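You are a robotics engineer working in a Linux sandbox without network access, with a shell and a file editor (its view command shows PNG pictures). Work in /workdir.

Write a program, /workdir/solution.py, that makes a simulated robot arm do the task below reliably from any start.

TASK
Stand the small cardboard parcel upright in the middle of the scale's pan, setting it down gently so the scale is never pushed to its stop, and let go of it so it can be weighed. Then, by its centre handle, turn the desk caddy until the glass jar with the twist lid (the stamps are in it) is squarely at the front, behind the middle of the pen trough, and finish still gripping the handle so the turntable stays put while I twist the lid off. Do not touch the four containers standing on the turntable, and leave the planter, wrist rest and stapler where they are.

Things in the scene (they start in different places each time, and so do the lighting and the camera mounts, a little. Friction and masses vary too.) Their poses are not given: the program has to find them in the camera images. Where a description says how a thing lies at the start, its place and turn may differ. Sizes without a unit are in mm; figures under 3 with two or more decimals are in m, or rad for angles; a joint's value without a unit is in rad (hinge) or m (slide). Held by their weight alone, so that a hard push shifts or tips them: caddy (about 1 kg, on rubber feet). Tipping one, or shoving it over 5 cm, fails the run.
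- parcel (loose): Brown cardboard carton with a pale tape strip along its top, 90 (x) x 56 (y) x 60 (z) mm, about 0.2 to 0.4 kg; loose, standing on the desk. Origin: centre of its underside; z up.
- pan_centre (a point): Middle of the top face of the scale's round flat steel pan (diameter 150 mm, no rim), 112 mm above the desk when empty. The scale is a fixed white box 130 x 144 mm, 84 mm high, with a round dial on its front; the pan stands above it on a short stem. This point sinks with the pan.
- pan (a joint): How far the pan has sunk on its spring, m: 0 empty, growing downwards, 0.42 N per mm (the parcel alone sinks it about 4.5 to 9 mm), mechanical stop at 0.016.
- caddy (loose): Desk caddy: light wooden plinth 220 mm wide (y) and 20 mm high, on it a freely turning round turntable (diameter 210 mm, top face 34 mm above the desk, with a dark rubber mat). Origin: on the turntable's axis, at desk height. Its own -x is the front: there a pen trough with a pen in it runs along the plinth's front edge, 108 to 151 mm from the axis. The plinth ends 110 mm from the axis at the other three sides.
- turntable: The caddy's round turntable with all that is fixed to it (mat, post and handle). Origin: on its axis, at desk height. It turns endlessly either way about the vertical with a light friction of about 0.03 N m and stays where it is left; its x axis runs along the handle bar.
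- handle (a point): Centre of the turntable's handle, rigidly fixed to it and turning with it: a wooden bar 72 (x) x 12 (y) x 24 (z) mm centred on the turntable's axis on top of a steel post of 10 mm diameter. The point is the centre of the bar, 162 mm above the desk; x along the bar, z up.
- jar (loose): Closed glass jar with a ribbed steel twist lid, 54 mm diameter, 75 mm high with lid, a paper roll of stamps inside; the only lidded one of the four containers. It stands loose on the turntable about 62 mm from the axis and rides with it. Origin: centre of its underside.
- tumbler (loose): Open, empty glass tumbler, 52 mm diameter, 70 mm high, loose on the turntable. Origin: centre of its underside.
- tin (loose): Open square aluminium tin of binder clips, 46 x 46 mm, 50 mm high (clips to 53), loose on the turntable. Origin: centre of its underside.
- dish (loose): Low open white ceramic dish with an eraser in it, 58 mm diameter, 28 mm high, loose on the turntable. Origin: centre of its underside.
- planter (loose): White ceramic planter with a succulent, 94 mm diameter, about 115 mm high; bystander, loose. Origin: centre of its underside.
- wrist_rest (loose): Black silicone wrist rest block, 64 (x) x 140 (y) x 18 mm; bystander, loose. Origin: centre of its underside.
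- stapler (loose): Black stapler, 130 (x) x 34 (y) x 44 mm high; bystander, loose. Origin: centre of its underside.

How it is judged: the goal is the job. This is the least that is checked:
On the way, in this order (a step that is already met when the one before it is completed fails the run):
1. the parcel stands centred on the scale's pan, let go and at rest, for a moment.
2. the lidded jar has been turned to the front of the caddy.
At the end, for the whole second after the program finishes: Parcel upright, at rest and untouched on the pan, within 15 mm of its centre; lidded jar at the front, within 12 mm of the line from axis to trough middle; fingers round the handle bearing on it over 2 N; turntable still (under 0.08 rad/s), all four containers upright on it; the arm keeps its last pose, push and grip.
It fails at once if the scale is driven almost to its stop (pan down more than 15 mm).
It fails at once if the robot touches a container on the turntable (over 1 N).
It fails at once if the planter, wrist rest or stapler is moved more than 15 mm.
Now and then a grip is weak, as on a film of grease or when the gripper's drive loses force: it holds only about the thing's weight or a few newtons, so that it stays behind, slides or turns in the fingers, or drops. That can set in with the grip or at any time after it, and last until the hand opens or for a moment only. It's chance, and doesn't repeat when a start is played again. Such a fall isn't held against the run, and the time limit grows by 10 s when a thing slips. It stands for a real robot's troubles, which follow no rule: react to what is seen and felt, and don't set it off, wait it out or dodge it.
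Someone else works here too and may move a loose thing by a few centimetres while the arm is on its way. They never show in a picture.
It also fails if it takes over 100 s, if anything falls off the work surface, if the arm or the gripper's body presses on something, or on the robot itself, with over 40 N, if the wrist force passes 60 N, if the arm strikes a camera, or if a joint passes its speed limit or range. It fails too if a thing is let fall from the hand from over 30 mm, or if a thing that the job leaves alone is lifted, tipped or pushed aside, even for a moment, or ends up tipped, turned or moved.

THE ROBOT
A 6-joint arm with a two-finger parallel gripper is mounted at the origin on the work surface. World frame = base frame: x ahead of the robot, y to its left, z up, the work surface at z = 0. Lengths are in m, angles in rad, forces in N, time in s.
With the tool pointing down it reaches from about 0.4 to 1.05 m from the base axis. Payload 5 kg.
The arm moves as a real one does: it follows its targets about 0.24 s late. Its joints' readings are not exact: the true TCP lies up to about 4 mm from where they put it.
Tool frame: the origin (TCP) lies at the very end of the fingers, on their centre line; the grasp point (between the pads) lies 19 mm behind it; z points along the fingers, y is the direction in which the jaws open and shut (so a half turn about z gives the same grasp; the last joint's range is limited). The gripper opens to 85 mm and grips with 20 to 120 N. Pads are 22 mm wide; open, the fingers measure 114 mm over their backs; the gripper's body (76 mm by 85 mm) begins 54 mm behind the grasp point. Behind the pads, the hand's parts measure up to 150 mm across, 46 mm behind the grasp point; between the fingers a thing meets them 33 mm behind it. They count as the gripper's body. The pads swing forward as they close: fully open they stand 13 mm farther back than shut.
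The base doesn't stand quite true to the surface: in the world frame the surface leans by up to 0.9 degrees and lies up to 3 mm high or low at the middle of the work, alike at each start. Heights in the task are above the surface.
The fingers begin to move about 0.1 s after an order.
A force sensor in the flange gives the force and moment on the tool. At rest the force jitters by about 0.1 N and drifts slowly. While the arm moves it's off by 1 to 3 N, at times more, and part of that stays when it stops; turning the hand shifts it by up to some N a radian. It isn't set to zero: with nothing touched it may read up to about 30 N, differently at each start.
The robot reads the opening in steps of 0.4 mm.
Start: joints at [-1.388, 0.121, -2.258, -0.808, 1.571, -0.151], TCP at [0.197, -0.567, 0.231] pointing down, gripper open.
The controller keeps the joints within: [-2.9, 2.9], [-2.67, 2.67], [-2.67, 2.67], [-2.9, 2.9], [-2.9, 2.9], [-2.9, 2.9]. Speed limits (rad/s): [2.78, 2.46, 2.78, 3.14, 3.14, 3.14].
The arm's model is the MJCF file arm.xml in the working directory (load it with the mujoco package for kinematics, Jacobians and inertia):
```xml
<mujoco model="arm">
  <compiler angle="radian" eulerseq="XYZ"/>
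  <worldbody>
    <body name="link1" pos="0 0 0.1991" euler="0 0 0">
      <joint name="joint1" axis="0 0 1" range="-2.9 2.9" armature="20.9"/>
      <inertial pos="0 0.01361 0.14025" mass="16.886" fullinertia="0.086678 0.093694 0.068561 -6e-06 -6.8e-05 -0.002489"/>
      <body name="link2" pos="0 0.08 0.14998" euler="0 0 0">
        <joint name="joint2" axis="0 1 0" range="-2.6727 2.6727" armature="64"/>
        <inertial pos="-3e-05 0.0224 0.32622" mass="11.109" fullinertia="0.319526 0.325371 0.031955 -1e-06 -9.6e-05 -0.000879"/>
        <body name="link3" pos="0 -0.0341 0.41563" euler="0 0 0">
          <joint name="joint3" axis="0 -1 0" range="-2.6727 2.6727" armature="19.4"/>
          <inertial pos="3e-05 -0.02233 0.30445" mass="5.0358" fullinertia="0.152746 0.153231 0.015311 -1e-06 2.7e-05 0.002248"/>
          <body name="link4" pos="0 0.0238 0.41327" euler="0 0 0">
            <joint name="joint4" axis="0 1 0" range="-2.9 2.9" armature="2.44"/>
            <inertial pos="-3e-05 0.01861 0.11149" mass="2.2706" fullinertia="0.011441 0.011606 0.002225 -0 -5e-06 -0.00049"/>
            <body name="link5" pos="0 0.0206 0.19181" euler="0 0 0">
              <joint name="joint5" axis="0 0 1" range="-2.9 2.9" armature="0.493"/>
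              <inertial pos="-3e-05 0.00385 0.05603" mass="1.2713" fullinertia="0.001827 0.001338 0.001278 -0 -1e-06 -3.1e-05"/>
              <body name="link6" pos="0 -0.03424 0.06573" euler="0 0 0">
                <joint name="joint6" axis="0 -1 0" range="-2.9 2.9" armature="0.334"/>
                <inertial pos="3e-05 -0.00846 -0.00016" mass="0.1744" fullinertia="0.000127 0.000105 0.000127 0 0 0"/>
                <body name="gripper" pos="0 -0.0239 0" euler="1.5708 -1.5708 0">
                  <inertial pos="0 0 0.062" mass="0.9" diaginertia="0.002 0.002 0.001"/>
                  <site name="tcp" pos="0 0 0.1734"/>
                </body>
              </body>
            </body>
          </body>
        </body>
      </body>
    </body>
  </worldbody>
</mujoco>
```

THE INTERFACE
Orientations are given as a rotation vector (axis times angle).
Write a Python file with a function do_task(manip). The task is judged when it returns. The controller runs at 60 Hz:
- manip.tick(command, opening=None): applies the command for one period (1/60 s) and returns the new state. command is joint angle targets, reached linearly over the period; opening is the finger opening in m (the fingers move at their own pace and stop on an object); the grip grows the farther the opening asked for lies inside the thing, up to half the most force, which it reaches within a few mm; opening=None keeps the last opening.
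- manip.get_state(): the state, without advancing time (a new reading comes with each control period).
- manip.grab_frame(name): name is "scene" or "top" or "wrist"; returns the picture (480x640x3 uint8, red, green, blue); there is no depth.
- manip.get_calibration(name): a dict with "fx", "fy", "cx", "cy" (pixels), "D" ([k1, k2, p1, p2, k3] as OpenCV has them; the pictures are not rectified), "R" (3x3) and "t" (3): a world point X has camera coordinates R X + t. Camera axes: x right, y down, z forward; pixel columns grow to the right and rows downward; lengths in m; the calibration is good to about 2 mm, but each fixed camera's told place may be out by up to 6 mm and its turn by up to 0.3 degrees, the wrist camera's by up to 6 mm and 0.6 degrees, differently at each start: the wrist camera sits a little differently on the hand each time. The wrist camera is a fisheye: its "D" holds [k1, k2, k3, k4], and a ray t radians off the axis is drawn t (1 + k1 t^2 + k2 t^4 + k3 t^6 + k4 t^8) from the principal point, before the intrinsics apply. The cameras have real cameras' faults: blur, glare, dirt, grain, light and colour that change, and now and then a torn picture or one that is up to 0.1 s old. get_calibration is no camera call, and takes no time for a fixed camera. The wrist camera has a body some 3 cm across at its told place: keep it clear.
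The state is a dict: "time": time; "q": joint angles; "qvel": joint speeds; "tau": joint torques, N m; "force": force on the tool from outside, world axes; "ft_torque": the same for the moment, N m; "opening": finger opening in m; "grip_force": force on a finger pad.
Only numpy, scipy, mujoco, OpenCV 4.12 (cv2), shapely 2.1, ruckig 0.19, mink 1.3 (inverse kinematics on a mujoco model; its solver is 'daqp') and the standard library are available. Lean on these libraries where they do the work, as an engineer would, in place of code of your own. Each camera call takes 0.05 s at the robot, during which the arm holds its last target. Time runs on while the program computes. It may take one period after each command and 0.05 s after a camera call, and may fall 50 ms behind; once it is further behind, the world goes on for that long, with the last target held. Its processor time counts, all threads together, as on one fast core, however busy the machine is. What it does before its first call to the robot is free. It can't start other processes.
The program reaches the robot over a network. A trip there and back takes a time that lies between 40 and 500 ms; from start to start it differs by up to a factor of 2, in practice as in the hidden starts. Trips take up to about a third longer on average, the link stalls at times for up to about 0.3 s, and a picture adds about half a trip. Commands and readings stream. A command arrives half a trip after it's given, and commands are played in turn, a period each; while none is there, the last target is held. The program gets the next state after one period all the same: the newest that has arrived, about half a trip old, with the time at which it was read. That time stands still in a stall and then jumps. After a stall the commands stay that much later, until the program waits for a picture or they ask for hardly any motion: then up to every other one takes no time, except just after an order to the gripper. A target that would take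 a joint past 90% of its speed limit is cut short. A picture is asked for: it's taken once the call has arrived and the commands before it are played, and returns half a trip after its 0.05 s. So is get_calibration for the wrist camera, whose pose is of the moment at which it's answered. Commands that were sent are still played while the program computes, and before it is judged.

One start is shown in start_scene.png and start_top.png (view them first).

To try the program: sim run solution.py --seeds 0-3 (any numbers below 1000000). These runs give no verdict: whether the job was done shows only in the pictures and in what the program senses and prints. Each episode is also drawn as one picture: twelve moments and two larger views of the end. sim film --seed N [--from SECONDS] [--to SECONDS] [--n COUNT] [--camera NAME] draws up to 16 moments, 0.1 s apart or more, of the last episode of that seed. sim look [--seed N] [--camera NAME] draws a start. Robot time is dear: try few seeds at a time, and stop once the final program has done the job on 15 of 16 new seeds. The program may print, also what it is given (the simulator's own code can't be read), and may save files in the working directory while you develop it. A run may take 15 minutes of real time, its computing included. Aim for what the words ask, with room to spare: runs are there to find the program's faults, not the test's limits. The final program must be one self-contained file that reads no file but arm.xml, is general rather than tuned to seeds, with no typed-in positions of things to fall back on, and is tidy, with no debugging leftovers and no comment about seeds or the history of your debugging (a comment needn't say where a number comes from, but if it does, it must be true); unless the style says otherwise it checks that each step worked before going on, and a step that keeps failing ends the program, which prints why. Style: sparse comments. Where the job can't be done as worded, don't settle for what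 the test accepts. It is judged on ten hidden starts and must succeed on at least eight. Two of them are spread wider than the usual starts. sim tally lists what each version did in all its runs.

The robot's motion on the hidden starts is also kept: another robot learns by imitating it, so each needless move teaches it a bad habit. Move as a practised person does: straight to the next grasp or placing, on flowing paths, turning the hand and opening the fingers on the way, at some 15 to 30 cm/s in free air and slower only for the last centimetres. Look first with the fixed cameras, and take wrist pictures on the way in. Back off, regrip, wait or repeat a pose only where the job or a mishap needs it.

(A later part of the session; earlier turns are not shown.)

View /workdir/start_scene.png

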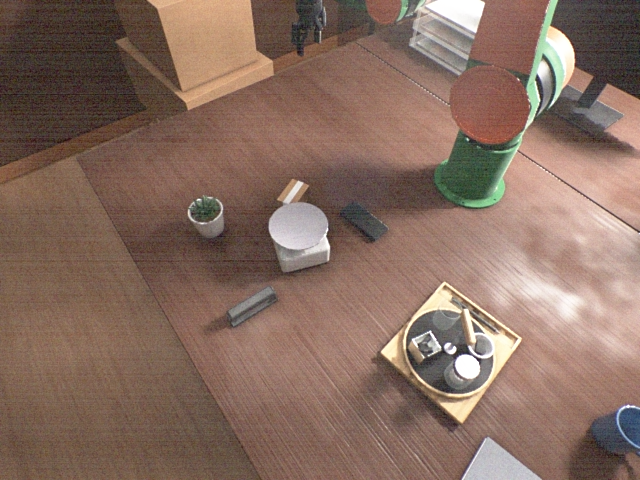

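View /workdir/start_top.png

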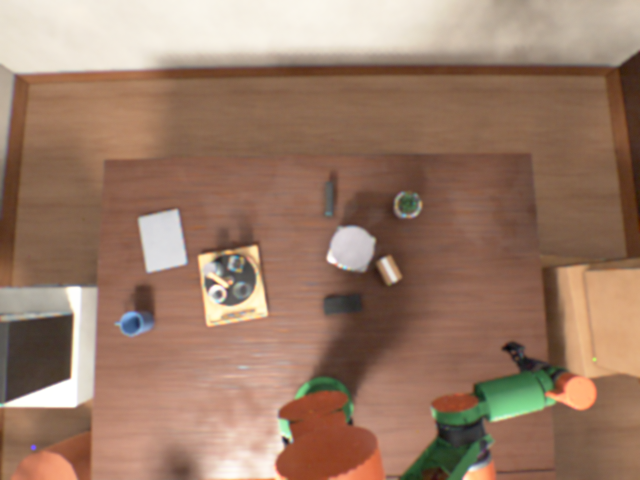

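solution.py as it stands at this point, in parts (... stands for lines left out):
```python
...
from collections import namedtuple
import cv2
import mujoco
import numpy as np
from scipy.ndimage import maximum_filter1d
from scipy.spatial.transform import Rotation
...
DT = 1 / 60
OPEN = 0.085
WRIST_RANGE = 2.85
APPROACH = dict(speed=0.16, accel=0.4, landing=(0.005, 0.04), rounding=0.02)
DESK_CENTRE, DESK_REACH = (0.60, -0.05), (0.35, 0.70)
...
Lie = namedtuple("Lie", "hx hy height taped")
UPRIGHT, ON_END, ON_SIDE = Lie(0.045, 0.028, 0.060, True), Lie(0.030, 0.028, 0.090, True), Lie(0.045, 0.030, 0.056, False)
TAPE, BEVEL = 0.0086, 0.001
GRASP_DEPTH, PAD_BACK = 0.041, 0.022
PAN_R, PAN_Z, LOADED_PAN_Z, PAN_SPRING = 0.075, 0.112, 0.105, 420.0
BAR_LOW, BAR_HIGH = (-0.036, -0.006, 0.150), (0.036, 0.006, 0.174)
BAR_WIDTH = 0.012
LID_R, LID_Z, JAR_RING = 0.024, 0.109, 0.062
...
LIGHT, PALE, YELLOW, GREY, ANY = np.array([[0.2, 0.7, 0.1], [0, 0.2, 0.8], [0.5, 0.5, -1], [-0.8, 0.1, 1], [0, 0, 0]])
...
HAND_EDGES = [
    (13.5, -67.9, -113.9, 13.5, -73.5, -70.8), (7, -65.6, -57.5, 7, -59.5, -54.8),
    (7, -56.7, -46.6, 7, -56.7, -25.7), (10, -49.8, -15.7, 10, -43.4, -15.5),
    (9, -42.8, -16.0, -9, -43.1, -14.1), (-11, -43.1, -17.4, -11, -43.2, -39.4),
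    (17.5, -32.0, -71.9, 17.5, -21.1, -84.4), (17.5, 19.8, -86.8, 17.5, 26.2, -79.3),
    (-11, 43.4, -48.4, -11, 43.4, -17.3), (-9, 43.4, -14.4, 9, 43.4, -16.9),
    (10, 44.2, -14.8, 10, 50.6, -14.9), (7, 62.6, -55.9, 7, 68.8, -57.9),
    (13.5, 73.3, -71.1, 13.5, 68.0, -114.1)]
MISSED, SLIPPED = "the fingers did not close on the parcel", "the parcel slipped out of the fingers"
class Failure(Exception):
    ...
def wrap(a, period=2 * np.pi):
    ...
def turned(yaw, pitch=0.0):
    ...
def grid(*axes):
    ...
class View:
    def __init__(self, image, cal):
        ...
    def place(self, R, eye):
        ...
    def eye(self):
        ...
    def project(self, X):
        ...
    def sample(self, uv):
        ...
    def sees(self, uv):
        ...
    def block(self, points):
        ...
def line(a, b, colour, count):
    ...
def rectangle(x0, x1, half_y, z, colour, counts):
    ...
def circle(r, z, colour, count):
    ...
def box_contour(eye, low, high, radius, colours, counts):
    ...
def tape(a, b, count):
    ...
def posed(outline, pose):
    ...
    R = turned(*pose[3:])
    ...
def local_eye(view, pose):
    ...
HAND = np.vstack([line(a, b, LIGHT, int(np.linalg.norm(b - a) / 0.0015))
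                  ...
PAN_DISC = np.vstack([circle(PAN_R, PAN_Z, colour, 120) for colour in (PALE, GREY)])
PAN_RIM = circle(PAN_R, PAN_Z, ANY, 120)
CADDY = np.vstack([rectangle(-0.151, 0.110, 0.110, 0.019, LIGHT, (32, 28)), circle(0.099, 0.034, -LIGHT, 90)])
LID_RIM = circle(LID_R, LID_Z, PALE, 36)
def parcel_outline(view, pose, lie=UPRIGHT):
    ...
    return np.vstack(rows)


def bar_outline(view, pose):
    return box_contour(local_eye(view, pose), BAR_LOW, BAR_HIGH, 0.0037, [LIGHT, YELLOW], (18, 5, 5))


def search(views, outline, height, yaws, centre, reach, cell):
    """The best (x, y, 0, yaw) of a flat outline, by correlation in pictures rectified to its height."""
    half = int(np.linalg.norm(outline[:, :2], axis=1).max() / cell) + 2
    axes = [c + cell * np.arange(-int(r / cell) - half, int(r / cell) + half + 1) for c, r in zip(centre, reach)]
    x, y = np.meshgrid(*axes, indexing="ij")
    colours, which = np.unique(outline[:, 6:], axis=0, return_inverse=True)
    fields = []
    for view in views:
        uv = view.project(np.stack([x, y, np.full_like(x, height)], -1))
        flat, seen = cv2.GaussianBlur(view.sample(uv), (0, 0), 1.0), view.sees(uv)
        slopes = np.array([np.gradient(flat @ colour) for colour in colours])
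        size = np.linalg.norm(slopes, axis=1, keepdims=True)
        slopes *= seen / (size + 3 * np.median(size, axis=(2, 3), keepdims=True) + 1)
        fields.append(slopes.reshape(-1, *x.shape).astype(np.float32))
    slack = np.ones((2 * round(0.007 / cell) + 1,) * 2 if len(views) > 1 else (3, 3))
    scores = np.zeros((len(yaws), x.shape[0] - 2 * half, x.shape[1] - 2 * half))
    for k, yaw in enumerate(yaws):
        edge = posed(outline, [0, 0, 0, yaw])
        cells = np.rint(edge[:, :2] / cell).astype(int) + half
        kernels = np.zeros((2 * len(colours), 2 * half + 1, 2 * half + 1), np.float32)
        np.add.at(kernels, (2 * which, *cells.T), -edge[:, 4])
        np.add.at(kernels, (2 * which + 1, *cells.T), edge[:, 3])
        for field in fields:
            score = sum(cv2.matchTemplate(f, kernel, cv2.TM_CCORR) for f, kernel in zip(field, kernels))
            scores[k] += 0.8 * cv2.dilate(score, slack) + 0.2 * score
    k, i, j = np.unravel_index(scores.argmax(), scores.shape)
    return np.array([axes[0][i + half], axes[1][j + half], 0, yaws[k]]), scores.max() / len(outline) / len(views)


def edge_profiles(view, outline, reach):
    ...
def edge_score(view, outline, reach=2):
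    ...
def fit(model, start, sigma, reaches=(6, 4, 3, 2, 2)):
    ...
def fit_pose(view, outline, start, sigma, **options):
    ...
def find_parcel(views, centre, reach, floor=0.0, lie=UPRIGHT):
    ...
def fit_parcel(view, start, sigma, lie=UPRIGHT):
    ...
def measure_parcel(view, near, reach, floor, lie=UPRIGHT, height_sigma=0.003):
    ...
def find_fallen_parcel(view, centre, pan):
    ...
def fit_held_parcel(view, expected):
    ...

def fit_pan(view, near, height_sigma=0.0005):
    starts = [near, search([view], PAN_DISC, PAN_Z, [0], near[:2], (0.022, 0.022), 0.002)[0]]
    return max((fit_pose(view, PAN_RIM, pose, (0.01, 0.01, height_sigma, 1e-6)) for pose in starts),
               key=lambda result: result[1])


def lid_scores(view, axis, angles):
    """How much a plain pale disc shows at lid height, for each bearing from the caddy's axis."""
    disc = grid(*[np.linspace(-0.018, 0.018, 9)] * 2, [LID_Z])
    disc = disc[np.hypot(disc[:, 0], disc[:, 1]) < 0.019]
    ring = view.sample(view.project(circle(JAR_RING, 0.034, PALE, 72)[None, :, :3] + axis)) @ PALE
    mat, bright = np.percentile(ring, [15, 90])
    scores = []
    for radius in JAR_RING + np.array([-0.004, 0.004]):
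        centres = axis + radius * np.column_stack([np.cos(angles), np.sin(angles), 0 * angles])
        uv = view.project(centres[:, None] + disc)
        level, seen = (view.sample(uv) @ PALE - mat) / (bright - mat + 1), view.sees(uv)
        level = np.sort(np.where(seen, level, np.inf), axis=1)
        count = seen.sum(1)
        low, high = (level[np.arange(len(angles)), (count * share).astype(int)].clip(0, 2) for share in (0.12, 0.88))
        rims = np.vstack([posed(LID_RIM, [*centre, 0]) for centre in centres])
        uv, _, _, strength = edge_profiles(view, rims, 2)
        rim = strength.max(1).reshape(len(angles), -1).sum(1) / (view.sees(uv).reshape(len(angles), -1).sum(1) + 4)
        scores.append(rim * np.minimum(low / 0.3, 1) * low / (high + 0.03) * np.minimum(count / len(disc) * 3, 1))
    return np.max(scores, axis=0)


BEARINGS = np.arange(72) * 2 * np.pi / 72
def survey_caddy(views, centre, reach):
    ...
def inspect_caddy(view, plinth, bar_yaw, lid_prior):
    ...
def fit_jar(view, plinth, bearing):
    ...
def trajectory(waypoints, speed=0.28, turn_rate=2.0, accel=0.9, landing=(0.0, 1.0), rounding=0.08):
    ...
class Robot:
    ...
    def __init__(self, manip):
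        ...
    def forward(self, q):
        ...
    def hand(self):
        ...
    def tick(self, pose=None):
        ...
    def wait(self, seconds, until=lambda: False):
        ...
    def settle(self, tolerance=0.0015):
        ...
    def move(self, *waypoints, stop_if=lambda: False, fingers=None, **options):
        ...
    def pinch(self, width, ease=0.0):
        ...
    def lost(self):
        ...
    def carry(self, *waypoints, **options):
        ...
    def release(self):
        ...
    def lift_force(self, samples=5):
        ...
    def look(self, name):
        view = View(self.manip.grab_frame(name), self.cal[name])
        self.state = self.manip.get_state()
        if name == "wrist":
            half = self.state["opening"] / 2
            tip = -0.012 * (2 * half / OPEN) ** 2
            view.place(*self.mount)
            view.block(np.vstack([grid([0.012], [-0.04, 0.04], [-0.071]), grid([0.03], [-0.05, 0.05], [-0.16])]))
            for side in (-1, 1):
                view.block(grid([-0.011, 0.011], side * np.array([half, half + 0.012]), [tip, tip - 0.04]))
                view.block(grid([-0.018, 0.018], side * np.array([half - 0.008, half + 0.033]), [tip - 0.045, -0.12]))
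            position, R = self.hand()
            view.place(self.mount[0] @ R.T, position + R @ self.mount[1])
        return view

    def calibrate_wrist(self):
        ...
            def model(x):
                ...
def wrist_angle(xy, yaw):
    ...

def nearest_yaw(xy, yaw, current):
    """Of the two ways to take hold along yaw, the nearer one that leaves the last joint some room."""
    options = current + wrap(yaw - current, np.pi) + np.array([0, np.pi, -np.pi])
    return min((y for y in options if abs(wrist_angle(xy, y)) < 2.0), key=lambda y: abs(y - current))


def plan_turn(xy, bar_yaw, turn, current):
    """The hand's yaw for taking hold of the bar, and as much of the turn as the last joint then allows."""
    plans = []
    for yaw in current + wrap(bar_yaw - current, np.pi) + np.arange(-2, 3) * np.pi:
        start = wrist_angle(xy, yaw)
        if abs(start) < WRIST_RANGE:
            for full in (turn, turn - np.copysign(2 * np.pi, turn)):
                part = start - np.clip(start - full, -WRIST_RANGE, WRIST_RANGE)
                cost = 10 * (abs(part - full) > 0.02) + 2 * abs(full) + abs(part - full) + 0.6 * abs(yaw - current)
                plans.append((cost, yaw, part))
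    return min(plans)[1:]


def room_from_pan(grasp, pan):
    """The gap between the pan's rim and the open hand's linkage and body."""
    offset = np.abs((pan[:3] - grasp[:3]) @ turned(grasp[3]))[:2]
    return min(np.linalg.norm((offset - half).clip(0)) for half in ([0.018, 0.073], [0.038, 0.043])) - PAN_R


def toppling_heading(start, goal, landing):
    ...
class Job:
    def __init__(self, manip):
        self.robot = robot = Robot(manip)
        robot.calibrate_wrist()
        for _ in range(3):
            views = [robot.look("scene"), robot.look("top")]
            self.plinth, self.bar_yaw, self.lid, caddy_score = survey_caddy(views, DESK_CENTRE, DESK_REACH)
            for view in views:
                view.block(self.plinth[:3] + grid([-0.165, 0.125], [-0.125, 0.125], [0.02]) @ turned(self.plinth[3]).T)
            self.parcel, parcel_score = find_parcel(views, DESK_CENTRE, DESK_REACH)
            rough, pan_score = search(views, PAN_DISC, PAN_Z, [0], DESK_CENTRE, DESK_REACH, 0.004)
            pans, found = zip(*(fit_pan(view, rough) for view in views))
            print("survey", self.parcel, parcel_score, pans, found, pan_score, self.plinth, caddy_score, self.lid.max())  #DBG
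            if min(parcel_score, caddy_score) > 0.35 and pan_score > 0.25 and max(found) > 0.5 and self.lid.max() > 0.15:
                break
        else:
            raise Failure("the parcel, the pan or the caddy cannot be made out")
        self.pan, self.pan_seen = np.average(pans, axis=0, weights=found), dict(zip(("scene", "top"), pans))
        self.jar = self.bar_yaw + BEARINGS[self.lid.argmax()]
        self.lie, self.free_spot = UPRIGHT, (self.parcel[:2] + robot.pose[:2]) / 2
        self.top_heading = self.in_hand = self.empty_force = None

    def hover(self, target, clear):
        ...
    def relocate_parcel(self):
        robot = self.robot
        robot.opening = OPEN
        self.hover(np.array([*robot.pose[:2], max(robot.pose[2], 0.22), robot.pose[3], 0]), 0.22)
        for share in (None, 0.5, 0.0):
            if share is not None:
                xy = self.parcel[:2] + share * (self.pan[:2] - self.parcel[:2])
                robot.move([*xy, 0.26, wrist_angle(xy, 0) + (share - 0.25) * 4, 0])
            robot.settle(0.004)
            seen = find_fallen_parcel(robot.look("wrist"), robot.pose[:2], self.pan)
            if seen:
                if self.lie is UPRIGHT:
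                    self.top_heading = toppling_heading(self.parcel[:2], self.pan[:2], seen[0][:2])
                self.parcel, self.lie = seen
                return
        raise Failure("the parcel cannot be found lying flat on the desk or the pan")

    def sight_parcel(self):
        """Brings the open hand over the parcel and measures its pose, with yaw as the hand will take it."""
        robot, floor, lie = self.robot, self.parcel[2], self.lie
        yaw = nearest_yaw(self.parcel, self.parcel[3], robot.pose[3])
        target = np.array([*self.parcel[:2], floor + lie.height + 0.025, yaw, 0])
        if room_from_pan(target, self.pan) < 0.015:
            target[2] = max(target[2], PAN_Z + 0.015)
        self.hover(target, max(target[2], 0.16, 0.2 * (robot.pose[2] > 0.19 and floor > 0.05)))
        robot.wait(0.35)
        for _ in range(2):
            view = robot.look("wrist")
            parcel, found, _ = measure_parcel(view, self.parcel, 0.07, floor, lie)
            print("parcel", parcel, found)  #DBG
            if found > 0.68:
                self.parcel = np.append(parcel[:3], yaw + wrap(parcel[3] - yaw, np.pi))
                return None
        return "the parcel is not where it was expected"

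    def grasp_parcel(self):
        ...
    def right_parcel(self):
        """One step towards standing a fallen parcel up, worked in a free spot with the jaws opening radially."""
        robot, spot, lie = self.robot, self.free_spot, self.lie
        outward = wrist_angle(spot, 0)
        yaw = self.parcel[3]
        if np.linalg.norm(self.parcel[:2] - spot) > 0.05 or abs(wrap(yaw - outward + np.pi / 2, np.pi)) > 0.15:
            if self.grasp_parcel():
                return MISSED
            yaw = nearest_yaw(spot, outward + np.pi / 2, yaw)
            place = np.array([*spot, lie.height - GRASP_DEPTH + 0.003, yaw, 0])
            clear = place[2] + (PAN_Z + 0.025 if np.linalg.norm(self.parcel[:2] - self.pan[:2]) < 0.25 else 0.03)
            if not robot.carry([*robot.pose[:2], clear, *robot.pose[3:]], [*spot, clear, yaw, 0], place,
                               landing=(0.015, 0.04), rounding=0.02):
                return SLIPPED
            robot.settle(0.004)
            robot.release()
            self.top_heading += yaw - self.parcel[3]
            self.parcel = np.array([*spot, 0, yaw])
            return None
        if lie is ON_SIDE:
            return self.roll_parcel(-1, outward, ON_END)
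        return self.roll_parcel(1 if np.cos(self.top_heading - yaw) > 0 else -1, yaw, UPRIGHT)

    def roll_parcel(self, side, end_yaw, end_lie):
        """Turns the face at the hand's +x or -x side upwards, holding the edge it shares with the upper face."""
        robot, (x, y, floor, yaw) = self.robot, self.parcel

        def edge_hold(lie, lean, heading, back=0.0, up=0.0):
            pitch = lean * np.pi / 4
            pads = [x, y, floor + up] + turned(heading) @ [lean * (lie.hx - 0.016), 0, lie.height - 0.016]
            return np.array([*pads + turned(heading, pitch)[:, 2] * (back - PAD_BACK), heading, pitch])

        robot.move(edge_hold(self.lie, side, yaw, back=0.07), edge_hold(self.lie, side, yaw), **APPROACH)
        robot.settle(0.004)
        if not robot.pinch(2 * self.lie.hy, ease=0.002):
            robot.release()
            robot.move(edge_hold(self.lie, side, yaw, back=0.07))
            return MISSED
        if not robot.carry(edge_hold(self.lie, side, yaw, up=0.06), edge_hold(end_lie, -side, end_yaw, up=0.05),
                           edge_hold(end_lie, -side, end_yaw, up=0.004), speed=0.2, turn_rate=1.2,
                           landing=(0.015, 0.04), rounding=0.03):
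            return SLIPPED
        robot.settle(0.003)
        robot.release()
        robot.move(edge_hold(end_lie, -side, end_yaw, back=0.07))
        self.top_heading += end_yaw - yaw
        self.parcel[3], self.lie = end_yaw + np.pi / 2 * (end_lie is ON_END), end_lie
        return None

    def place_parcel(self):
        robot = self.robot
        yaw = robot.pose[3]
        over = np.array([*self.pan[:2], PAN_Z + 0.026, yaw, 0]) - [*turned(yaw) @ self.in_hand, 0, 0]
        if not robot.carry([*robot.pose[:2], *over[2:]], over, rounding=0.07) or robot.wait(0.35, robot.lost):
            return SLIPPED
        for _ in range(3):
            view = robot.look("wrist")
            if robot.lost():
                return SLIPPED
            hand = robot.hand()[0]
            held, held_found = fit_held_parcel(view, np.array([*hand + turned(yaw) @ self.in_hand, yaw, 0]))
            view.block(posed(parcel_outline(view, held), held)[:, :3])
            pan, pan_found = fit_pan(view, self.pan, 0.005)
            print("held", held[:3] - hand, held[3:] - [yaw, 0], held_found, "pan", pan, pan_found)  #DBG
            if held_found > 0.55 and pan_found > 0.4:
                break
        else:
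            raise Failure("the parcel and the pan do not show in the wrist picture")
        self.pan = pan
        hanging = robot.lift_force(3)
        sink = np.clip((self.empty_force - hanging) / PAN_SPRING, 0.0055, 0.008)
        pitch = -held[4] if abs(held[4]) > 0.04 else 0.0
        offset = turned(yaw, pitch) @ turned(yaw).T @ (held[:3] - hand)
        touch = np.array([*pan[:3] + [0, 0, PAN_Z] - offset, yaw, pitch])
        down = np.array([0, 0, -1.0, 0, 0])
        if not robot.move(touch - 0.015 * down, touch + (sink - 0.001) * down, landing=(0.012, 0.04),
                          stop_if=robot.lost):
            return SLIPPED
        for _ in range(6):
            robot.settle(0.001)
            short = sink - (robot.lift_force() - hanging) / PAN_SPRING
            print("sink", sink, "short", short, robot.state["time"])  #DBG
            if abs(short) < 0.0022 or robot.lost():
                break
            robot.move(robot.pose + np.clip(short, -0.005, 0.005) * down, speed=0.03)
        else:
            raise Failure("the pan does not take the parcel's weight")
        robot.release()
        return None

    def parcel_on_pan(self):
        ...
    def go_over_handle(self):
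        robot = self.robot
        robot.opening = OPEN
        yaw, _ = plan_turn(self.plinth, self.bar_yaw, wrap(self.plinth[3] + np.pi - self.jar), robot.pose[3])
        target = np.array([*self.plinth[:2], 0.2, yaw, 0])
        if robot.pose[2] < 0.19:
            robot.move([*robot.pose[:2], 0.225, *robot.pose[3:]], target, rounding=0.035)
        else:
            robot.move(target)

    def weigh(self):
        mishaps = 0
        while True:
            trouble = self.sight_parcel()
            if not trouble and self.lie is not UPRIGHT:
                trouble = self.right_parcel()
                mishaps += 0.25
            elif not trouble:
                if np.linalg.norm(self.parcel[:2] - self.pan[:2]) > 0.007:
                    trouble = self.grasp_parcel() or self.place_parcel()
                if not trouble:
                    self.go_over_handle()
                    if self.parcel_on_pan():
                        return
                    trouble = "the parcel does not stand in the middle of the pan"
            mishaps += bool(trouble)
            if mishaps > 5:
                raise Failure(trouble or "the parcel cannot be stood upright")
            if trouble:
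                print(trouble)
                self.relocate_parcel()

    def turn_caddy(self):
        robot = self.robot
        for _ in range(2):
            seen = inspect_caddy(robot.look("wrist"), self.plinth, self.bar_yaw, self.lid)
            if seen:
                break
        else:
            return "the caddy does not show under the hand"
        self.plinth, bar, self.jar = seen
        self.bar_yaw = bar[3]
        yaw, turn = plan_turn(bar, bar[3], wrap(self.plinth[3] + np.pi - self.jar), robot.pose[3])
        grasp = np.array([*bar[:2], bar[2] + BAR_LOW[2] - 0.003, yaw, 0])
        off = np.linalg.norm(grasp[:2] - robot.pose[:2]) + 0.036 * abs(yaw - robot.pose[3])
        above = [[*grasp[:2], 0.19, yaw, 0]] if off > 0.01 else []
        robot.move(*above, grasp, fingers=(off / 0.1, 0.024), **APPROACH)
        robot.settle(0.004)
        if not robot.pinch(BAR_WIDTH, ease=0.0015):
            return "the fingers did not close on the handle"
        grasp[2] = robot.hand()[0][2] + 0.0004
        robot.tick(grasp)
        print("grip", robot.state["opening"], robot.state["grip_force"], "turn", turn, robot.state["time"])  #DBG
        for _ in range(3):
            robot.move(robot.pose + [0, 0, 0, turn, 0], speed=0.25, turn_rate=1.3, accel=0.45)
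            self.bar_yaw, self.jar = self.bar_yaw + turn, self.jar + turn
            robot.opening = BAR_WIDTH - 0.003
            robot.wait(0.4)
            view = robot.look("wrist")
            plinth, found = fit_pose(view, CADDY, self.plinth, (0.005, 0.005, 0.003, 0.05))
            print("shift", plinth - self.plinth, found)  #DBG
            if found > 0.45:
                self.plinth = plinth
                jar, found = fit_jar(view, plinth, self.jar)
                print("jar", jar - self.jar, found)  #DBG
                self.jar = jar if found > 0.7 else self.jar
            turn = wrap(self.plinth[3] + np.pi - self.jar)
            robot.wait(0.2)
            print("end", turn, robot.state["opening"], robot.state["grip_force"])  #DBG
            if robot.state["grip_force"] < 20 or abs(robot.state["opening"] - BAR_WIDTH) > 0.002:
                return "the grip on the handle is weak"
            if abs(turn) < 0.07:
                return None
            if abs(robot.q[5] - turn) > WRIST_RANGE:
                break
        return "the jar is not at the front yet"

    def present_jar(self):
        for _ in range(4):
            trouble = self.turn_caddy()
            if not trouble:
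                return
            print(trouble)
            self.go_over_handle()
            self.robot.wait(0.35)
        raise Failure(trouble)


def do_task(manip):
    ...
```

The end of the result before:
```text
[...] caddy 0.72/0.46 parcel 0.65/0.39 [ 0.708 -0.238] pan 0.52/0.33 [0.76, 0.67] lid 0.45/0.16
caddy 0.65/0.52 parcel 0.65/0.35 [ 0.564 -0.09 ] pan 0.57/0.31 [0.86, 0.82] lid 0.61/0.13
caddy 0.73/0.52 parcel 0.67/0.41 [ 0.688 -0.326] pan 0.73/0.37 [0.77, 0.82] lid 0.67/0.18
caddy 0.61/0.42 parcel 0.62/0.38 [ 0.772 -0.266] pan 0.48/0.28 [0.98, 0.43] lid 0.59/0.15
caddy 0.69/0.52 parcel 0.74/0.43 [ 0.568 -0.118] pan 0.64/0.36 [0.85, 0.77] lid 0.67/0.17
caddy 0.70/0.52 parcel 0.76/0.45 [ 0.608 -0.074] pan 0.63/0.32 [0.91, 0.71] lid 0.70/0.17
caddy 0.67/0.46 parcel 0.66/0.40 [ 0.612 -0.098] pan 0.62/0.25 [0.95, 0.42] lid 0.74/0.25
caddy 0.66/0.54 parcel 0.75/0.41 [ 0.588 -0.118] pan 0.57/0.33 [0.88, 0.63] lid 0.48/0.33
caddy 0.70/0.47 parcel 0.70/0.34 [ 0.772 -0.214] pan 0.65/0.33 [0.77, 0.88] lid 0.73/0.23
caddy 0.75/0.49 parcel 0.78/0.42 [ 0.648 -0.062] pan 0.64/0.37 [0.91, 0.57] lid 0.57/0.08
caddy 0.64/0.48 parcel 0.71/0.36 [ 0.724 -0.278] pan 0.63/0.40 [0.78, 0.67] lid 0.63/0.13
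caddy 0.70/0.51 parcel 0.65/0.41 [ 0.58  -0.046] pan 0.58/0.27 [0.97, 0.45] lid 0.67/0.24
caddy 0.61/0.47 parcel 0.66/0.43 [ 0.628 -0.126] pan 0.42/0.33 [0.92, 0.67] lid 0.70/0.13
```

```bash
cd /workdir; python - <<'E'
s=open('solution.py').read()
def rep(a,b):
    global s
    assert s.count(a)==1,a
    s=s.replace(a,b)
def cut(a,b,new):
    global s
    i=s.index(a);j=s.index(b,i);s=s[:i]+new+s[j:]
rep("centre, reach, cell):","centre, reach, cell, skip=()):")
rep("    k, i, j = np.unravel_index","    for place in skip:\n        scores[:, np.hypot(x - place[0], y - place[1])[half:-half, half:-half] < 0.03] = -1\n    k, i, j = np.unravel_index")
rep("def lid_scores",'''def survey_pan(views):
    """The pan's pose in each view and the share of its rim found there, for the best of a few candidates."""
    places, results = [], []
    for _ in range(4):
        places.append(search(views, PAN_DISC, PAN_Z, [0], DESK_CENTRE, DESK_REACH, 0.004, places)[0])
        results.append(tuple(zip(*(fit_pan(view, places[-1]) for view in views))))
        if np.mean(results[-1][1]) > 0.65:
            break
    return max(results, key=lambda result: sum(result[1]))


def lid_scores''')
cut("            rough, pan_score = search","                break\n",'''            pans, found = survey_pan(views)
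            print("survey", self.parcel, parcel_score, pans, found, self.plinth, caddy_score, self.lid.max())  #DBG
            if min(parcel_score, caddy_score) > 0.4 and max(found) > 0.5 and self.lid.max() > 0.15:
''')
rep("""        self.state = self.manip.get_state()
        if name == "wrist":
""","""        self.state = self.manip.get_state()
        if name == "wrist":
            if np.linalg.norm(self.hand()[0] - self.pose[:3]) > 0.007:
                print("retake", self.hand()[0] - self.pose[:3])  #DBG
                self.settle(0.003)
                view = View(self.manip.grab_frame(name), self.cal[name])
                self.state = self.manip.get_state()
""")
cut("def plan_turn","def room_from_pan",'''def plan_turn(xy, bar_yaw, turn, current, margin=0.0):
    """The hand's yaw for taking hold of the bar, and as much of the turn as the last joint then allows."""
    plans = []
    for yaw in current + wrap(bar_yaw - current, np.pi) + np.arange(-2, 3) * np.pi:
        start = wrist_angle(xy, yaw)
        if abs(start) < WRIST_RANGE:
            for full in (turn, turn - np.copysign(2 * np.pi, turn)):
                end = np.clip(start - full, -WRIST_RANGE, WRIST_RANGE)
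                missing = abs(start - end - full)
                tight = max(abs(start), abs(end), WRIST_RANGE - margin) - (WRIST_RANGE - margin)
                cost = 10 * (missing > 0.04) + missing + 2 * abs(full) + 0.6 * abs(yaw - current) + 8 * tight
                plans.append((cost, yaw, start - end))
    return min(plans)[1:]


''')
cut("        for share in (None, 0.5, 0.0):","            robot.settle(0.004)\n            seen",'''        for vantage in (None, (0.5, 1.0), (0.0, -1.0)):
            if vantage:
                share, turn = vantage
                xy = self.parcel[:2] + share * (self.pan[:2] - self.parcel[:2])
                robot.move([*xy, 0.26, wrist_angle(xy, 0) + turn, 0])
''')
rep("max(target[2], 0.16, 0.2 * (robot.pose[2] > 0.19 and floor > 0.05)))","max(target[2], 0.16))")
cut("        pitch = -held[4]","        robot.release()\n        return None\n\n    def parcel_on_pan",'''        pitch = -held[4] if abs(held[4]) > 0.05 else 0.0
        offset = turned(yaw, pitch) @ turned(yaw).T @ (held[:3] - hand)
        touch = np.array([*pan[:3] + [0, 0, PAN_Z] - offset, yaw, pitch])
        down, depth = np.array([0, 0, -1.0, 0, 0]), sink - 0.0015
        if not robot.move(touch - 0.015 * down, touch + depth * down, landing=(0.012, 0.04), stop_if=robot.lost):
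            return SLIPPED
        # Letting go before the spring carries the weight would swing the pan towards its stop.
        for _ in range(6):
            robot.settle(0.001)
            short = sink - (robot.lift_force() - hanging) / PAN_SPRING
            print("sink", sink, "short", short, robot.state["time"])  #DBG
            if -0.003 < short < 0.002 or (short > 0 and depth > 0.011) or robot.lost():
                break
            depth = min(depth + np.clip(short, -0.005, 0.005), 0.012)
            robot.move(touch + depth * down, speed=0.03)
        else:
            raise Failure("the pan does not take the parcel's weight")
''')
cut("        robot.opening = OPEN\n        yaw, _ = plan_turn","    def weigh",'''        turn = wrap(self.plinth[3] + np.pi - self.jar)
        yaw, _ = plan_turn(self.plinth, self.bar_yaw, turn, robot.pose[3], margin=0.25)
        robot.move([*robot.pose[:2], 0.205, *robot.pose[3:]], [*self.plinth[:2], 0.2, yaw, 0], rounding=0.04)

''')
cut("    def weigh(self)","    def turn_caddy",'''    def advance_parcel(self):
        """Takes the parcel one step further; returns what went wrong, if anything."""
        trouble = self.sight_parcel()
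        if trouble:
            return trouble
        if self.lie is not UPRIGHT:
            return self.right_parcel()
        in_place = np.linalg.norm(self.parcel[:2] - self.pan[:2]) < 0.008
        trouble = None if in_place else self.grasp_parcel() or self.place_parcel()
        if trouble:
            return trouble
        self.go_over_handle()
        self.weighed = self.parcel_on_pan() or in_place
        return None if self.weighed else "the parcel does not stand in the middle of the pan"

    def weigh(self):
        mishaps = 0
        for _ in range(12):
            trouble = self.advance_parcel()
            if self.weighed:
                return
            if trouble:
                mishaps += 1
                if mishaps == 5:
                    raise Failure(trouble)
                print(trouble)
                self.relocate_parcel()
        raise Failure("the parcel cannot be stood upright")

''')
rep("        self.top_heading = self.in_hand = self.empty_force = None\n","        self.top_heading = self.in_hand = self.empty_force = None\n        self.weighed = False\n")
rep("""            print(trouble)
            self.go_over_handle()
""","""            print(trouble)
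            self.robot.release()
            self.go_over_handle()
""")
open('solution.py','w').write(s)
E
sed -n '/^# -* robot/,$p' solution.py
```

```text
# ---------------------------------------------------------------- robot

def trajectory(waypoints, speed=0.28, turn_rate=2.0, accel=0.9, landing=(0.0, 1.0), rounding=0.08):
    """Poses, one per period, along the waypoints with rounded corners; landing is (last distance, its speed)."""
    scale = np.array([1, 1, 1, speed / turn_rate, 0.25])
    corners = np.array(waypoints, float) * scale
    path, u = [corners[:1]], np.linspace(0, 1, 24)[:, None]
    for a, b, c in zip(corners, corners[1:], corners[2:]):
        entry, leave = (b + (n - b) * min(0.9 if len(corners) == 3 else 0.5, rounding / (np.linalg.norm(n - b) + 1e-9))
                        for n in (a, c))
        path.append((1 - u) ** 2 * entry + 2 * u * (1 - u) * b + u ** 2 * leave)
    path = np.vstack([*path, corners[-1:]])
    arc = np.append(0, np.cumsum(np.linalg.norm(np.diff(path, axis=0), axis=1)))
    v, along = 0.0, [0.0]
    while along[-1] < arc[-1]:
        left = arc[-1] - along[-1]
        v = min(v + accel * DT, speed, np.sqrt(2 * accel * left),
                np.sqrt(landing[1] ** 2 + 2 * accel * max(left - landing[0], 0)))
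        along.append(along[-1] + max(v, 0.002) * DT)
    poses = np.pad(np.column_stack([np.interp(along, arc, c) for c in path.T]) / scale, ((9, 9), (0, 0)), "edge")
    window = np.hanning(11) / np.hanning(11).sum()
    return np.column_stack([np.convolve(c, window, "valid") for c in poses.T])


class Robot:
    """Streams hand poses (x, y, z, yaw, pitch); at zero pitch the tool points down."""

    def __init__(self, manip):
        self.manip = manip
        self.model = mujoco.MjModel.from_xml_path("arm.xml")
        self.data = mujoco.MjData(self.model)
        self.state = manip.get_state()
        self.q = np.array(self.state["q"])
        self.pose = np.array([*self.forward(self.q)[0], self.q[0] - self.q[5], 0])
        self.opening = self.width = OPEN
        self.cal = {name: manip.get_calibration(name) for name in ("scene", "top", "wrist")}
        position, R = self.hand()
        wrist = self.cal["wrist"]
        self.mount = wrist["R"] @ R, (-wrist["R"].T @ wrist["t"] - position) @ R

    def forward(self, q):
        self.data.qpos[:] = q
        mujoco.mj_kinematics(self.model, self.data)
        return self.data.site_xpos[0].copy(), self.data.site_xmat[0].reshape(3, 3).copy()

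    def hand(self):
        return self.forward(self.state["q"])

    def tick(self, pose=None):
        if pose is not None:
            self.pose = np.array(pose)
            goal, jac = turned(*pose[3:]) * [1, -1, -1], np.zeros((6, 6))
            for _ in range(2):
                position, R = self.forward(self.q)
                mujoco.mj_comPos(self.model, self.data)
                mujoco.mj_jacSite(self.model, self.data, jac[:3], jac[3:], 0)
                self.q = self.q + np.linalg.solve(jac, np.append(pose[:3] - position, cv2.Rodrigues(goal @ R.T)[0]))
        self.state = self.manip.tick(self.q, self.opening)

    def wait(self, seconds, until=lambda: False):
        for _ in range(round(seconds / DT)):
            if until():
                return True
            self.tick()
        return False

    def settle(self, tolerance=0.0015):
        self.wait(1.2, lambda: np.linalg.norm(self.hand()[0] - self.pose[:3]) < tolerance
                  and abs(self.state["q"][5] - self.q[5]) < 0.01)

    def move(self, *waypoints, stop_if=lambda: False, fingers=None, **options):
        """Returns False if stop_if made it brake on the way; fingers is (seconds after the start, opening)."""
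        poses = trajectory([self.pose, *waypoints], **options)
        for k, pose in enumerate(poses):
            if stop_if():
                for index in k - 1 + np.cumsum(np.linspace(1, 0, 15)):
                    self.tick(np.array([np.interp(index, np.arange(len(poses)), c) for c in poses.T]))
                return False
            if fingers and k * DT >= fingers[0]:
                self.opening = fingers[1]
            self.tick(pose)
        return True

    def pinch(self, width, ease=0.0):
        """Closes lightly, easing upwards: the pads swing forward as they close and press a standing thing down."""
        if ease:
            self.move(self.pose + [0, 0, ease, 0, 0], fingers=(0, width - 0.0006))
        for inside in (0.0006, 0.0015, 0.005):
            self.opening = width - inside
            if self.wait(1.0, lambda: self.state["opening"] < width + 0.001 and self.state["grip_force"] > 3):
                self.width = self.state["opening"]
                return True
        return False

    def lost(self):
        return self.state["opening"] < self.width - 0.005

    def carry(self, *waypoints, **options):
        """Tightens the grip once the load is off the ground; returns False if it drops."""
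        return self.move(*waypoints, stop_if=self.lost, fingers=(0.25, self.width - 0.012), **options)

    def release(self):
        self.opening = OPEN
        self.wait(0.2)

    def lift_force(self, samples=5):
        readings = []
        for _ in range(samples):
            self.tick()
            readings.append(self.state["force"][2])
        return np.mean(readings)

    def look(self, name):
        view = View(self.manip.grab_frame(name), self.cal[name])
        self.state = self.manip.get_state()
        if name == "wrist":
            if np.linalg.norm(self.hand()[0] - self.pose[:3]) > 0.007:
                print("retake", self.hand()[0] - self.pose[:3])  #DBG
                self.settle(0.003)
                view = View(self.manip.grab_frame(name), self.cal[name])
                self.state = self.manip.get_state()
            half = self.state["opening"] / 2
            tip = -0.012 * (2 * half / OPEN) ** 2
            view.place(*self.mount)
            view.block(np.vstack([grid([0.012], [-0.04, 0.04], [-0.071]), grid([0.03], [-0.05, 0.05], [-0.16])]))
            for side in (-1, 1):
                view.block(grid([-0.011, 0.011], side * np.array([half, half + 0.012]), [tip, tip - 0.04]))
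                view.block(grid([-0.018, 0.018], side * np.array([half - 0.008, half + 0.033]), [tip - 0.045, -0.12]))
            position, R = self.hand()
            view.place(self.mount[0] @ R.T, position + R @ self.mount[1])
        return view

    def calibrate_wrist(self):
        """Corrects the camera's place on the hand from where the open fingers show in its picture."""
        R, eye = self.mount
        for _ in range(3):
            view = View(self.manip.grab_frame("wrist"), self.cal["wrist"])

            def model(x):
                return view.place(Rotation.from_rotvec(x[3:]).as_matrix() @ R, eye + x[:3]), HAND

            start = max(grid(*[np.arange(-0.006, 0.007, 0.002)] * 3),
                        key=lambda shift: edge_score(view.place(R, eye + shift), HAND[::3]))
            x, found = fit(model, [*start, 0, 0, 0], [0.004] * 3 + [0.003] * 3, (4, 3, 2, 2))
            print("mount", x, found)  #DBG
            if found > 0.5:
                self.mount = model(x)[0].R, eye + x[:3]
                return
        raise Failure("the wrist camera does not show the fingers")


# ---------------------------------------------------------------- job

def wrist_angle(xy, yaw):
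    """The last joint's angle with the tool pointing down over xy."""
    return np.arctan2(xy[1], xy[0]) - np.arcsin(0.0903 / np.hypot(*xy[:2])) - yaw


def nearest_yaw(xy, yaw, current):
    """Of the two ways to take hold along yaw, the nearer one that leaves the last joint some room."""
    options = current + wrap(yaw - current, np.pi) + np.array([0, np.pi, -np.pi])
    return min((y for y in options if abs(wrist_angle(xy, y)) < 2.0), key=lambda y: abs(y - current))


def plan_turn(xy, bar_yaw, turn, current, margin=0.0):
    """The hand's yaw for taking hold of the bar, and as much of the turn as the last joint then allows."""
    plans = []
    for yaw in current + wrap(bar_yaw - current, np.pi) + np.arange(-2, 3) * np.pi:
        start = wrist_angle(xy, yaw)
        if abs(start) < WRIST_RANGE:
            for full in (turn, turn - np.copysign(2 * np.pi, turn)):
                end = np.clip(start - full, -WRIST_RANGE, WRIST_RANGE)
                missing = abs(start - end - full)
                tight = max(abs(start), abs(end), WRIST_RANGE - margin) - (WRIST_RANGE - margin)
                cost = 10 * (missing > 0.04) + missing + 2 * abs(full) + 0.6 * abs(yaw - current) + 8 * tight
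                plans.append((cost, yaw, start - end))
    return min(plans)[1:]


def room_from_pan(grasp, pan):
    """The gap between the pan's rim and the open hand's linkage and body."""
    offset = np.abs((pan[:3] - grasp[:3]) @ turned(grasp[3]))[:2]
    return min(np.linalg.norm((offset - half).clip(0)) for half in ([0.018, 0.073], [0.038, 0.043])) - PAN_R


def toppling_heading(start, goal, landing):
    """Where a dropped parcel's top most likely points; the tape runs all round it, so pictures cannot tell."""
    ahead = (goal - start) / (np.linalg.norm(goal - start) + 1e-9)
    rolled = landing - start - ahead * ((landing - start) @ ahead - 0.02)
    return np.arctan2(rolled[1], rolled[0])


class Job:
    def __init__(self, manip):
        self.robot = robot = Robot(manip)
        robot.calibrate_wrist()
        for _ in range(3):
            views = [robot.look("scene"), robot.look("top")]
            self.plinth, self.bar_yaw, self.lid, caddy_score = survey_caddy(views, DESK_CENTRE, DESK_REACH)
            for view in views:
                view.block(self.plinth[:3] + grid([-0.165, 0.125], [-0.125, 0.125], [0.02]) @ turned(self.plinth[3]).T)
            self.parcel, parcel_score = find_parcel(views, DESK_CENTRE, DESK_REACH)
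            pans, found = survey_pan(views)
            print("survey", self.parcel, parcel_score, pans, found, self.plinth, caddy_score, self.lid.max())  #DBG
            if min(parcel_score, caddy_score) > 0.4 and max(found) > 0.5 and self.lid.max() > 0.15:
                break
        else:
            raise Failure("the parcel, the pan or the caddy cannot be made out")
        self.pan, self.pan_seen = np.average(pans, axis=0, weights=found), dict(zip(("scene", "top"), pans))
        self.jar = self.bar_yaw + BEARINGS[self.lid.argmax()]
        self.lie, self.free_spot = UPRIGHT, (self.parcel[:2] + robot.pose[:2]) / 2
        self.top_heading = self.in_hand = self.empty_force = None
        self.weighed = False

    def hover(self, target, clear):
        """Goes to target, staying at or above the height clear while it travels."""
        robot = self.robot
        waypoints = [target]
        if np.linalg.norm(target[:2] - robot.pose[:2]) > 0.06:
            if target[2] < clear:
                waypoints.insert(0, [*target[:2], clear, *target[3:]])
            if robot.pose[2] < clear - 0.01:
                waypoints.insert(0, [*robot.pose[:2], clear, *robot.pose[3:]])
        robot.move(*waypoints)

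    def relocate_parcel(self):
        robot = self.robot
        robot.opening = OPEN
        self.hover(np.array([*robot.pose[:2], max(robot.pose[2], 0.22), robot.pose[3], 0]), 0.22)
        for vantage in (None, (0.5, 1.0), (0.0, -1.0)):
            if vantage:
                share, turn = vantage
                xy = self.parcel[:2] + share * (self.pan[:2] - self.parcel[:2])
                robot.move([*xy, 0.26, wrist_angle(xy, 0) + turn, 0])
            robot.settle(0.004)
            seen = find_fallen_parcel(robot.look("wrist"), robot.pose[:2], self.pan)
            if seen:
                if self.lie is UPRIGHT:
                    self.top_heading = toppling_heading(self.parcel[:2], self.pan[:2], seen[0][:2])
                self.parcel, self.lie = seen
                return
        raise Failure("the parcel cannot be found lying flat on the desk or the pan")

    def sight_parcel(self):
        """Brings the open hand over the parcel and measures its pose, with yaw as the hand will take it."""
        robot, floor, lie = self.robot, self.parcel[2], self.lie
        yaw = nearest_yaw(self.parcel, self.parcel[3], robot.pose[3])
        target = np.array([*self.parcel[:2], floor + lie.height + 0.025, yaw, 0])
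        if room_from_pan(target, self.pan) < 0.015:
            target[2] = max(target[2], PAN_Z + 0.015)
        self.hover(target, max(target[2], 0.16))
        robot.wait(0.35)
        for _ in range(2):
            view = robot.look("wrist")
            parcel, found, _ = measure_parcel(view, self.parcel, 0.07, floor, lie)
            print("parcel", parcel, found)  #DBG
            if found > 0.68:
                self.parcel = np.append(parcel[:3], yaw + wrap(parcel[3] - yaw, np.pi))
                return None
        return "the parcel is not where it was expected"

    def grasp_parcel(self):
        """Takes the parcel from above, off its middle only if the scale is in the way."""
        robot, (x, y, floor, yaw), lie = self.robot, self.parcel, self.lie
        grasps = [np.array([x + d * np.cos(yaw), y + d * np.sin(yaw), floor + lie.height - GRASP_DEPTH, yaw, 0])
                  for d in np.array([0, 0.5, -0.5, 1, -1]) * (lie.hx - 0.018)]
        grasp = grasps[0]
        if floor < PAN_Z / 2:
            grasp = max(grasps, key=lambda pose: min(room_from_pan(pose, self.pan), 0.008))
            if room_from_pan(grasp, self.pan) < 0:
                raise Failure("the parcel lies too close to the scale for the hand")
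        self.empty_force = robot.lift_force(3)
        self.in_hand = (self.parcel[:3] - grasp[:3] - [0, 0, 0.005]) @ turned(yaw)
        off = np.linalg.norm(grasp[:2] - robot.pose[:2]) + lie.hx * abs(yaw - robot.pose[3])
        above = [[*grasp[:2], robot.pose[2] - 0.01, yaw, 0]] if off > 0.008 else []
        robot.move(*above, grasp, **APPROACH)
        robot.wait(0.1)
        return None if robot.pinch(2 * lie.hy, ease=0.003) else MISSED

    def right_parcel(self):
        """One step towards standing a fallen parcel up, worked in a free spot with the jaws opening radially."""
        robot, spot, lie = self.robot, self.free_spot, self.lie
        outward = wrist_angle(spot, 0)
        yaw = self.parcel[3]
        if np.linalg.norm(self.parcel[:2] - spot) > 0.05 or abs(wrap(yaw - outward + np.pi / 2, np.pi)) > 0.15:
            if self.grasp_parcel():
                return MISSED
            yaw = nearest_yaw(spot, outward + np.pi / 2, yaw)
            place = np.array([*spot, lie.height - GRASP_DEPTH + 0.003, yaw, 0])
            clear = place[2] + (PAN_Z + 0.025 if np.linalg.norm(self.parcel[:2] - self.pan[:2]) < 0.25 else 0.03)
            if not robot.carry([*robot.pose[:2], clear, *robot.pose[3:]], [*spot, clear, yaw, 0], place,
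                               landing=(0.015, 0.04), rounding=0.02):
                return SLIPPED
            robot.settle(0.004)
            robot.release()
            self.top_heading += yaw - self.parcel[3]
            self.parcel = np.array([*spot, 0, yaw])
            return None
        if lie is ON_SIDE:
            return self.roll_parcel(-1, outward, ON_END)
        return self.roll_parcel(1 if np.cos(self.top_heading - yaw) > 0 else -1, yaw, UPRIGHT)

    def roll_parcel(self, side, end_yaw, end_lie):
        """Turns the face at the hand's +x or -x side upwards, holding the edge it shares with the upper face."""
        robot, (x, y, floor, yaw) = self.robot, self.parcel

        def edge_hold(lie, lean, heading, back=0.0, up=0.0):
            pitch = lean * np.pi / 4
            pads = [x, y, floor + up] + turned(heading) @ [lean * (lie.hx - 0.016), 0, lie.height - 0.016]
            return np.array([*pads + turned(heading, pitch)[:, 2] * (back - PAD_BACK), heading, pitch])

        robot.move(edge_hold(self.lie, side, yaw, back=0.07), edge_hold(self.lie, side, yaw), **APPROACH)
        robot.settle(0.004)
        if not robot.pinch(2 * self.lie.hy, ease=0.002):
            robot.release()
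            robot.move(edge_hold(self.lie, side, yaw, back=0.07))
            return MISSED
        if not robot.carry(edge_hold(self.lie, side, yaw, up=0.06), edge_hold(end_lie, -side, end_yaw, up=0.05),
                           edge_hold(end_lie, -side, end_yaw, up=0.004), speed=0.2, turn_rate=1.2,
                           landing=(0.015, 0.04), rounding=0.03):
            return SLIPPED
        robot.settle(0.003)
        robot.release()
        robot.move(edge_hold(end_lie, -side, end_yaw, back=0.07))
        self.top_heading += end_yaw - yaw
        self.parcel[3], self.lie = end_yaw + np.pi / 2 * (end_lie is ON_END), end_lie
        return None

    def place_parcel(self):
        robot = self.robot
        yaw = robot.pose[3]
        over = np.array([*self.pan[:2], PAN_Z + 0.026, yaw, 0]) - [*turned(yaw) @ self.in_hand, 0, 0]
        if not robot.carry([*robot.pose[:2], *over[2:]], over, rounding=0.07) or robot.wait(0.35, robot.lost):
            return SLIPPED
        for _ in range(3):
            view = robot.look("wrist")
            if robot.lost():
                return SLIPPED
            hand = robot.hand()[0]
            held, held_found = fit_held_parcel(view, np.array([*hand + turned(yaw) @ self.in_hand, yaw, 0]))
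            view.block(posed(parcel_outline(view, held), held)[:, :3])
            pan, pan_found = fit_pan(view, self.pan, 0.005)
            print("held", held[:3] - hand, held[3:] - [yaw, 0], held_found, "pan", pan, pan_found)  #DBG
            if held_found > 0.55 and pan_found > 0.4:
                break
        else:
            raise Failure("the parcel and the pan do not show in the wrist picture")
        self.pan = pan
        hanging = robot.lift_force(3)
        sink = np.clip((self.empty_force - hanging) / PAN_SPRING, 0.0055, 0.008)
        pitch = -held[4] if abs(held[4]) > 0.05 else 0.0
        offset = turned(yaw, pitch) @ turned(yaw).T @ (held[:3] - hand)
        touch = np.array([*pan[:3] + [0, 0, PAN_Z] - offset, yaw, pitch])
        down, depth = np.array([0, 0, -1.0, 0, 0]), sink - 0.0015
        if not robot.move(touch - 0.015 * down, touch + depth * down, landing=(0.012, 0.04), stop_if=robot.lost):
            return SLIPPED
        # Letting go before the spring carries the weight would swing the pan towards its stop.
        for _ in range(6):
            robot.settle(0.001)
            short = sink - (robot.lift_force() - hanging) / PAN_SPRING
            print("sink", sink, "short", short, robot.state["time"])  #DBG
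            if -0.003 < short < 0.002 or (short > 0 and depth > 0.011) or robot.lost():
                break
            depth = min(depth + np.clip(short, -0.005, 0.005), 0.012)
            robot.move(touch + depth * down, speed=0.03)
        else:
            raise Failure("the pan does not take the parcel's weight")
        robot.release()
        return None

    def parcel_on_pan(self):
        for name in ("scene", "top", "scene"):
            view, pan = self.robot.look(name), self.pan_seen[name]
            parcel, found, _ = measure_parcel(view, pan, 0.05, LOADED_PAN_Z, height_sigma=0.001)
            print("check", name, parcel[:2] - pan[:2], found)  #DBG
            if found > 0.5 and np.linalg.norm(parcel[:2] - pan[:2]) < 0.011:
                return True
        return False

    def go_over_handle(self):
        robot = self.robot
        turn = wrap(self.plinth[3] + np.pi - self.jar)
        yaw, _ = plan_turn(self.plinth, self.bar_yaw, turn, robot.pose[3], margin=0.25)
        robot.move([*robot.pose[:2], 0.205, *robot.pose[3:]], [*self.plinth[:2], 0.2, yaw, 0], rounding=0.04)

    def advance_parcel(self):
        """Takes the parcel one step further; returns what went wrong, if anything."""
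        trouble = self.sight_parcel()
        if trouble:
            return trouble
        if self.lie is not UPRIGHT:
            return self.right_parcel()
        in_place = np.linalg.norm(self.parcel[:2] - self.pan[:2]) < 0.008
        trouble = None if in_place else self.grasp_parcel() or self.place_parcel()
        if trouble:
            return trouble
        self.go_over_handle()
        self.weighed = self.parcel_on_pan() or in_place
        return None if self.weighed else "the parcel does not stand in the middle of the pan"

    def weigh(self):
        mishaps = 0
        for _ in range(12):
            trouble = self.advance_parcel()
            if self.weighed:
                return
            if trouble:
                mishaps += 1
                if mishaps == 5:
                    raise Failure(trouble)
                print(trouble)
                self.relocate_parcel()
        raise Failure("the parcel cannot be stood upright")

    def turn_caddy(self):
        robot = self.robot
        for _ in range(2):
            seen = inspect_caddy(robot.look("wrist"), self.plinth, self.bar_yaw, self.lid)
            if seen:
                break
        else:
            return "the caddy does not show under the hand"
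        self.plinth, bar, self.jar = seen
        self.bar_yaw = bar[3]
        yaw, turn = plan_turn(bar, bar[3], wrap(self.plinth[3] + np.pi - self.jar), robot.pose[3])
        grasp = np.array([*bar[:2], bar[2] + BAR_LOW[2] - 0.003, yaw, 0])
        off = np.linalg.norm(grasp[:2] - robot.pose[:2]) + 0.036 * abs(yaw - robot.pose[3])
        above = [[*grasp[:2], 0.19, yaw, 0]] if off > 0.01 else []
        robot.move(*above, grasp, fingers=(off / 0.1, 0.024), **APPROACH)
        robot.settle(0.004)
        if not robot.pinch(BAR_WIDTH, ease=0.0015):
            return "the fingers did not close on the handle"
        grasp[2] = robot.hand()[0][2] + 0.0004
        robot.tick(grasp)
        print("grip", robot.state["opening"], robot.state["grip_force"], "turn", turn, robot.state["time"])  #DBG
        for _ in range(3):
            robot.move(robot.pose + [0, 0, 0, turn, 0], speed=0.25, turn_rate=1.3, accel=0.45)
            self.bar_yaw, self.jar = self.bar_yaw + turn, self.jar + turn
            robot.opening = BAR_WIDTH - 0.003
            robot.wait(0.4)
            view = robot.look("wrist")
            plinth, found = fit_pose(view, CADDY, self.plinth, (0.005, 0.005, 0.003, 0.05))
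            print("shift", plinth - self.plinth, found)  #DBG
            if found > 0.45:
                self.plinth = plinth
                jar, found = fit_jar(view, plinth, self.jar)
                print("jar", jar - self.jar, found)  #DBG
                self.jar = jar if found > 0.7 else self.jar
            turn = wrap(self.plinth[3] + np.pi - self.jar)
            robot.wait(0.2)
            print("end", turn, robot.state["opening"], robot.state["grip_force"])  #DBG
            if robot.state["grip_force"] < 20 or abs(robot.state["opening"] - BAR_WIDTH) > 0.002:
                return "the grip on the handle is weak"
            if abs(turn) < 0.07:
                return None
            if abs(robot.q[5] - turn) > WRIST_RANGE:
                break
        return "the jar is not at the front yet"

    def present_jar(self):
        for _ in range(4):
            trouble = self.turn_caddy()
            if not trouble:
                return
            print(trouble)
            self.robot.release()
            self.go_over_handle()
            self.robot.wait(0.35)
        raise Failure(trouble)


def do_task(manip):
    np.set_printoptions(precision=4, suppress=True, legacy="1.25")  #DBG
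    try:
        job = Job(manip)
        job.weigh()
        job.present_jar()
        print("done")
    except Failure as failure:
        print("stopped:", failure)
```

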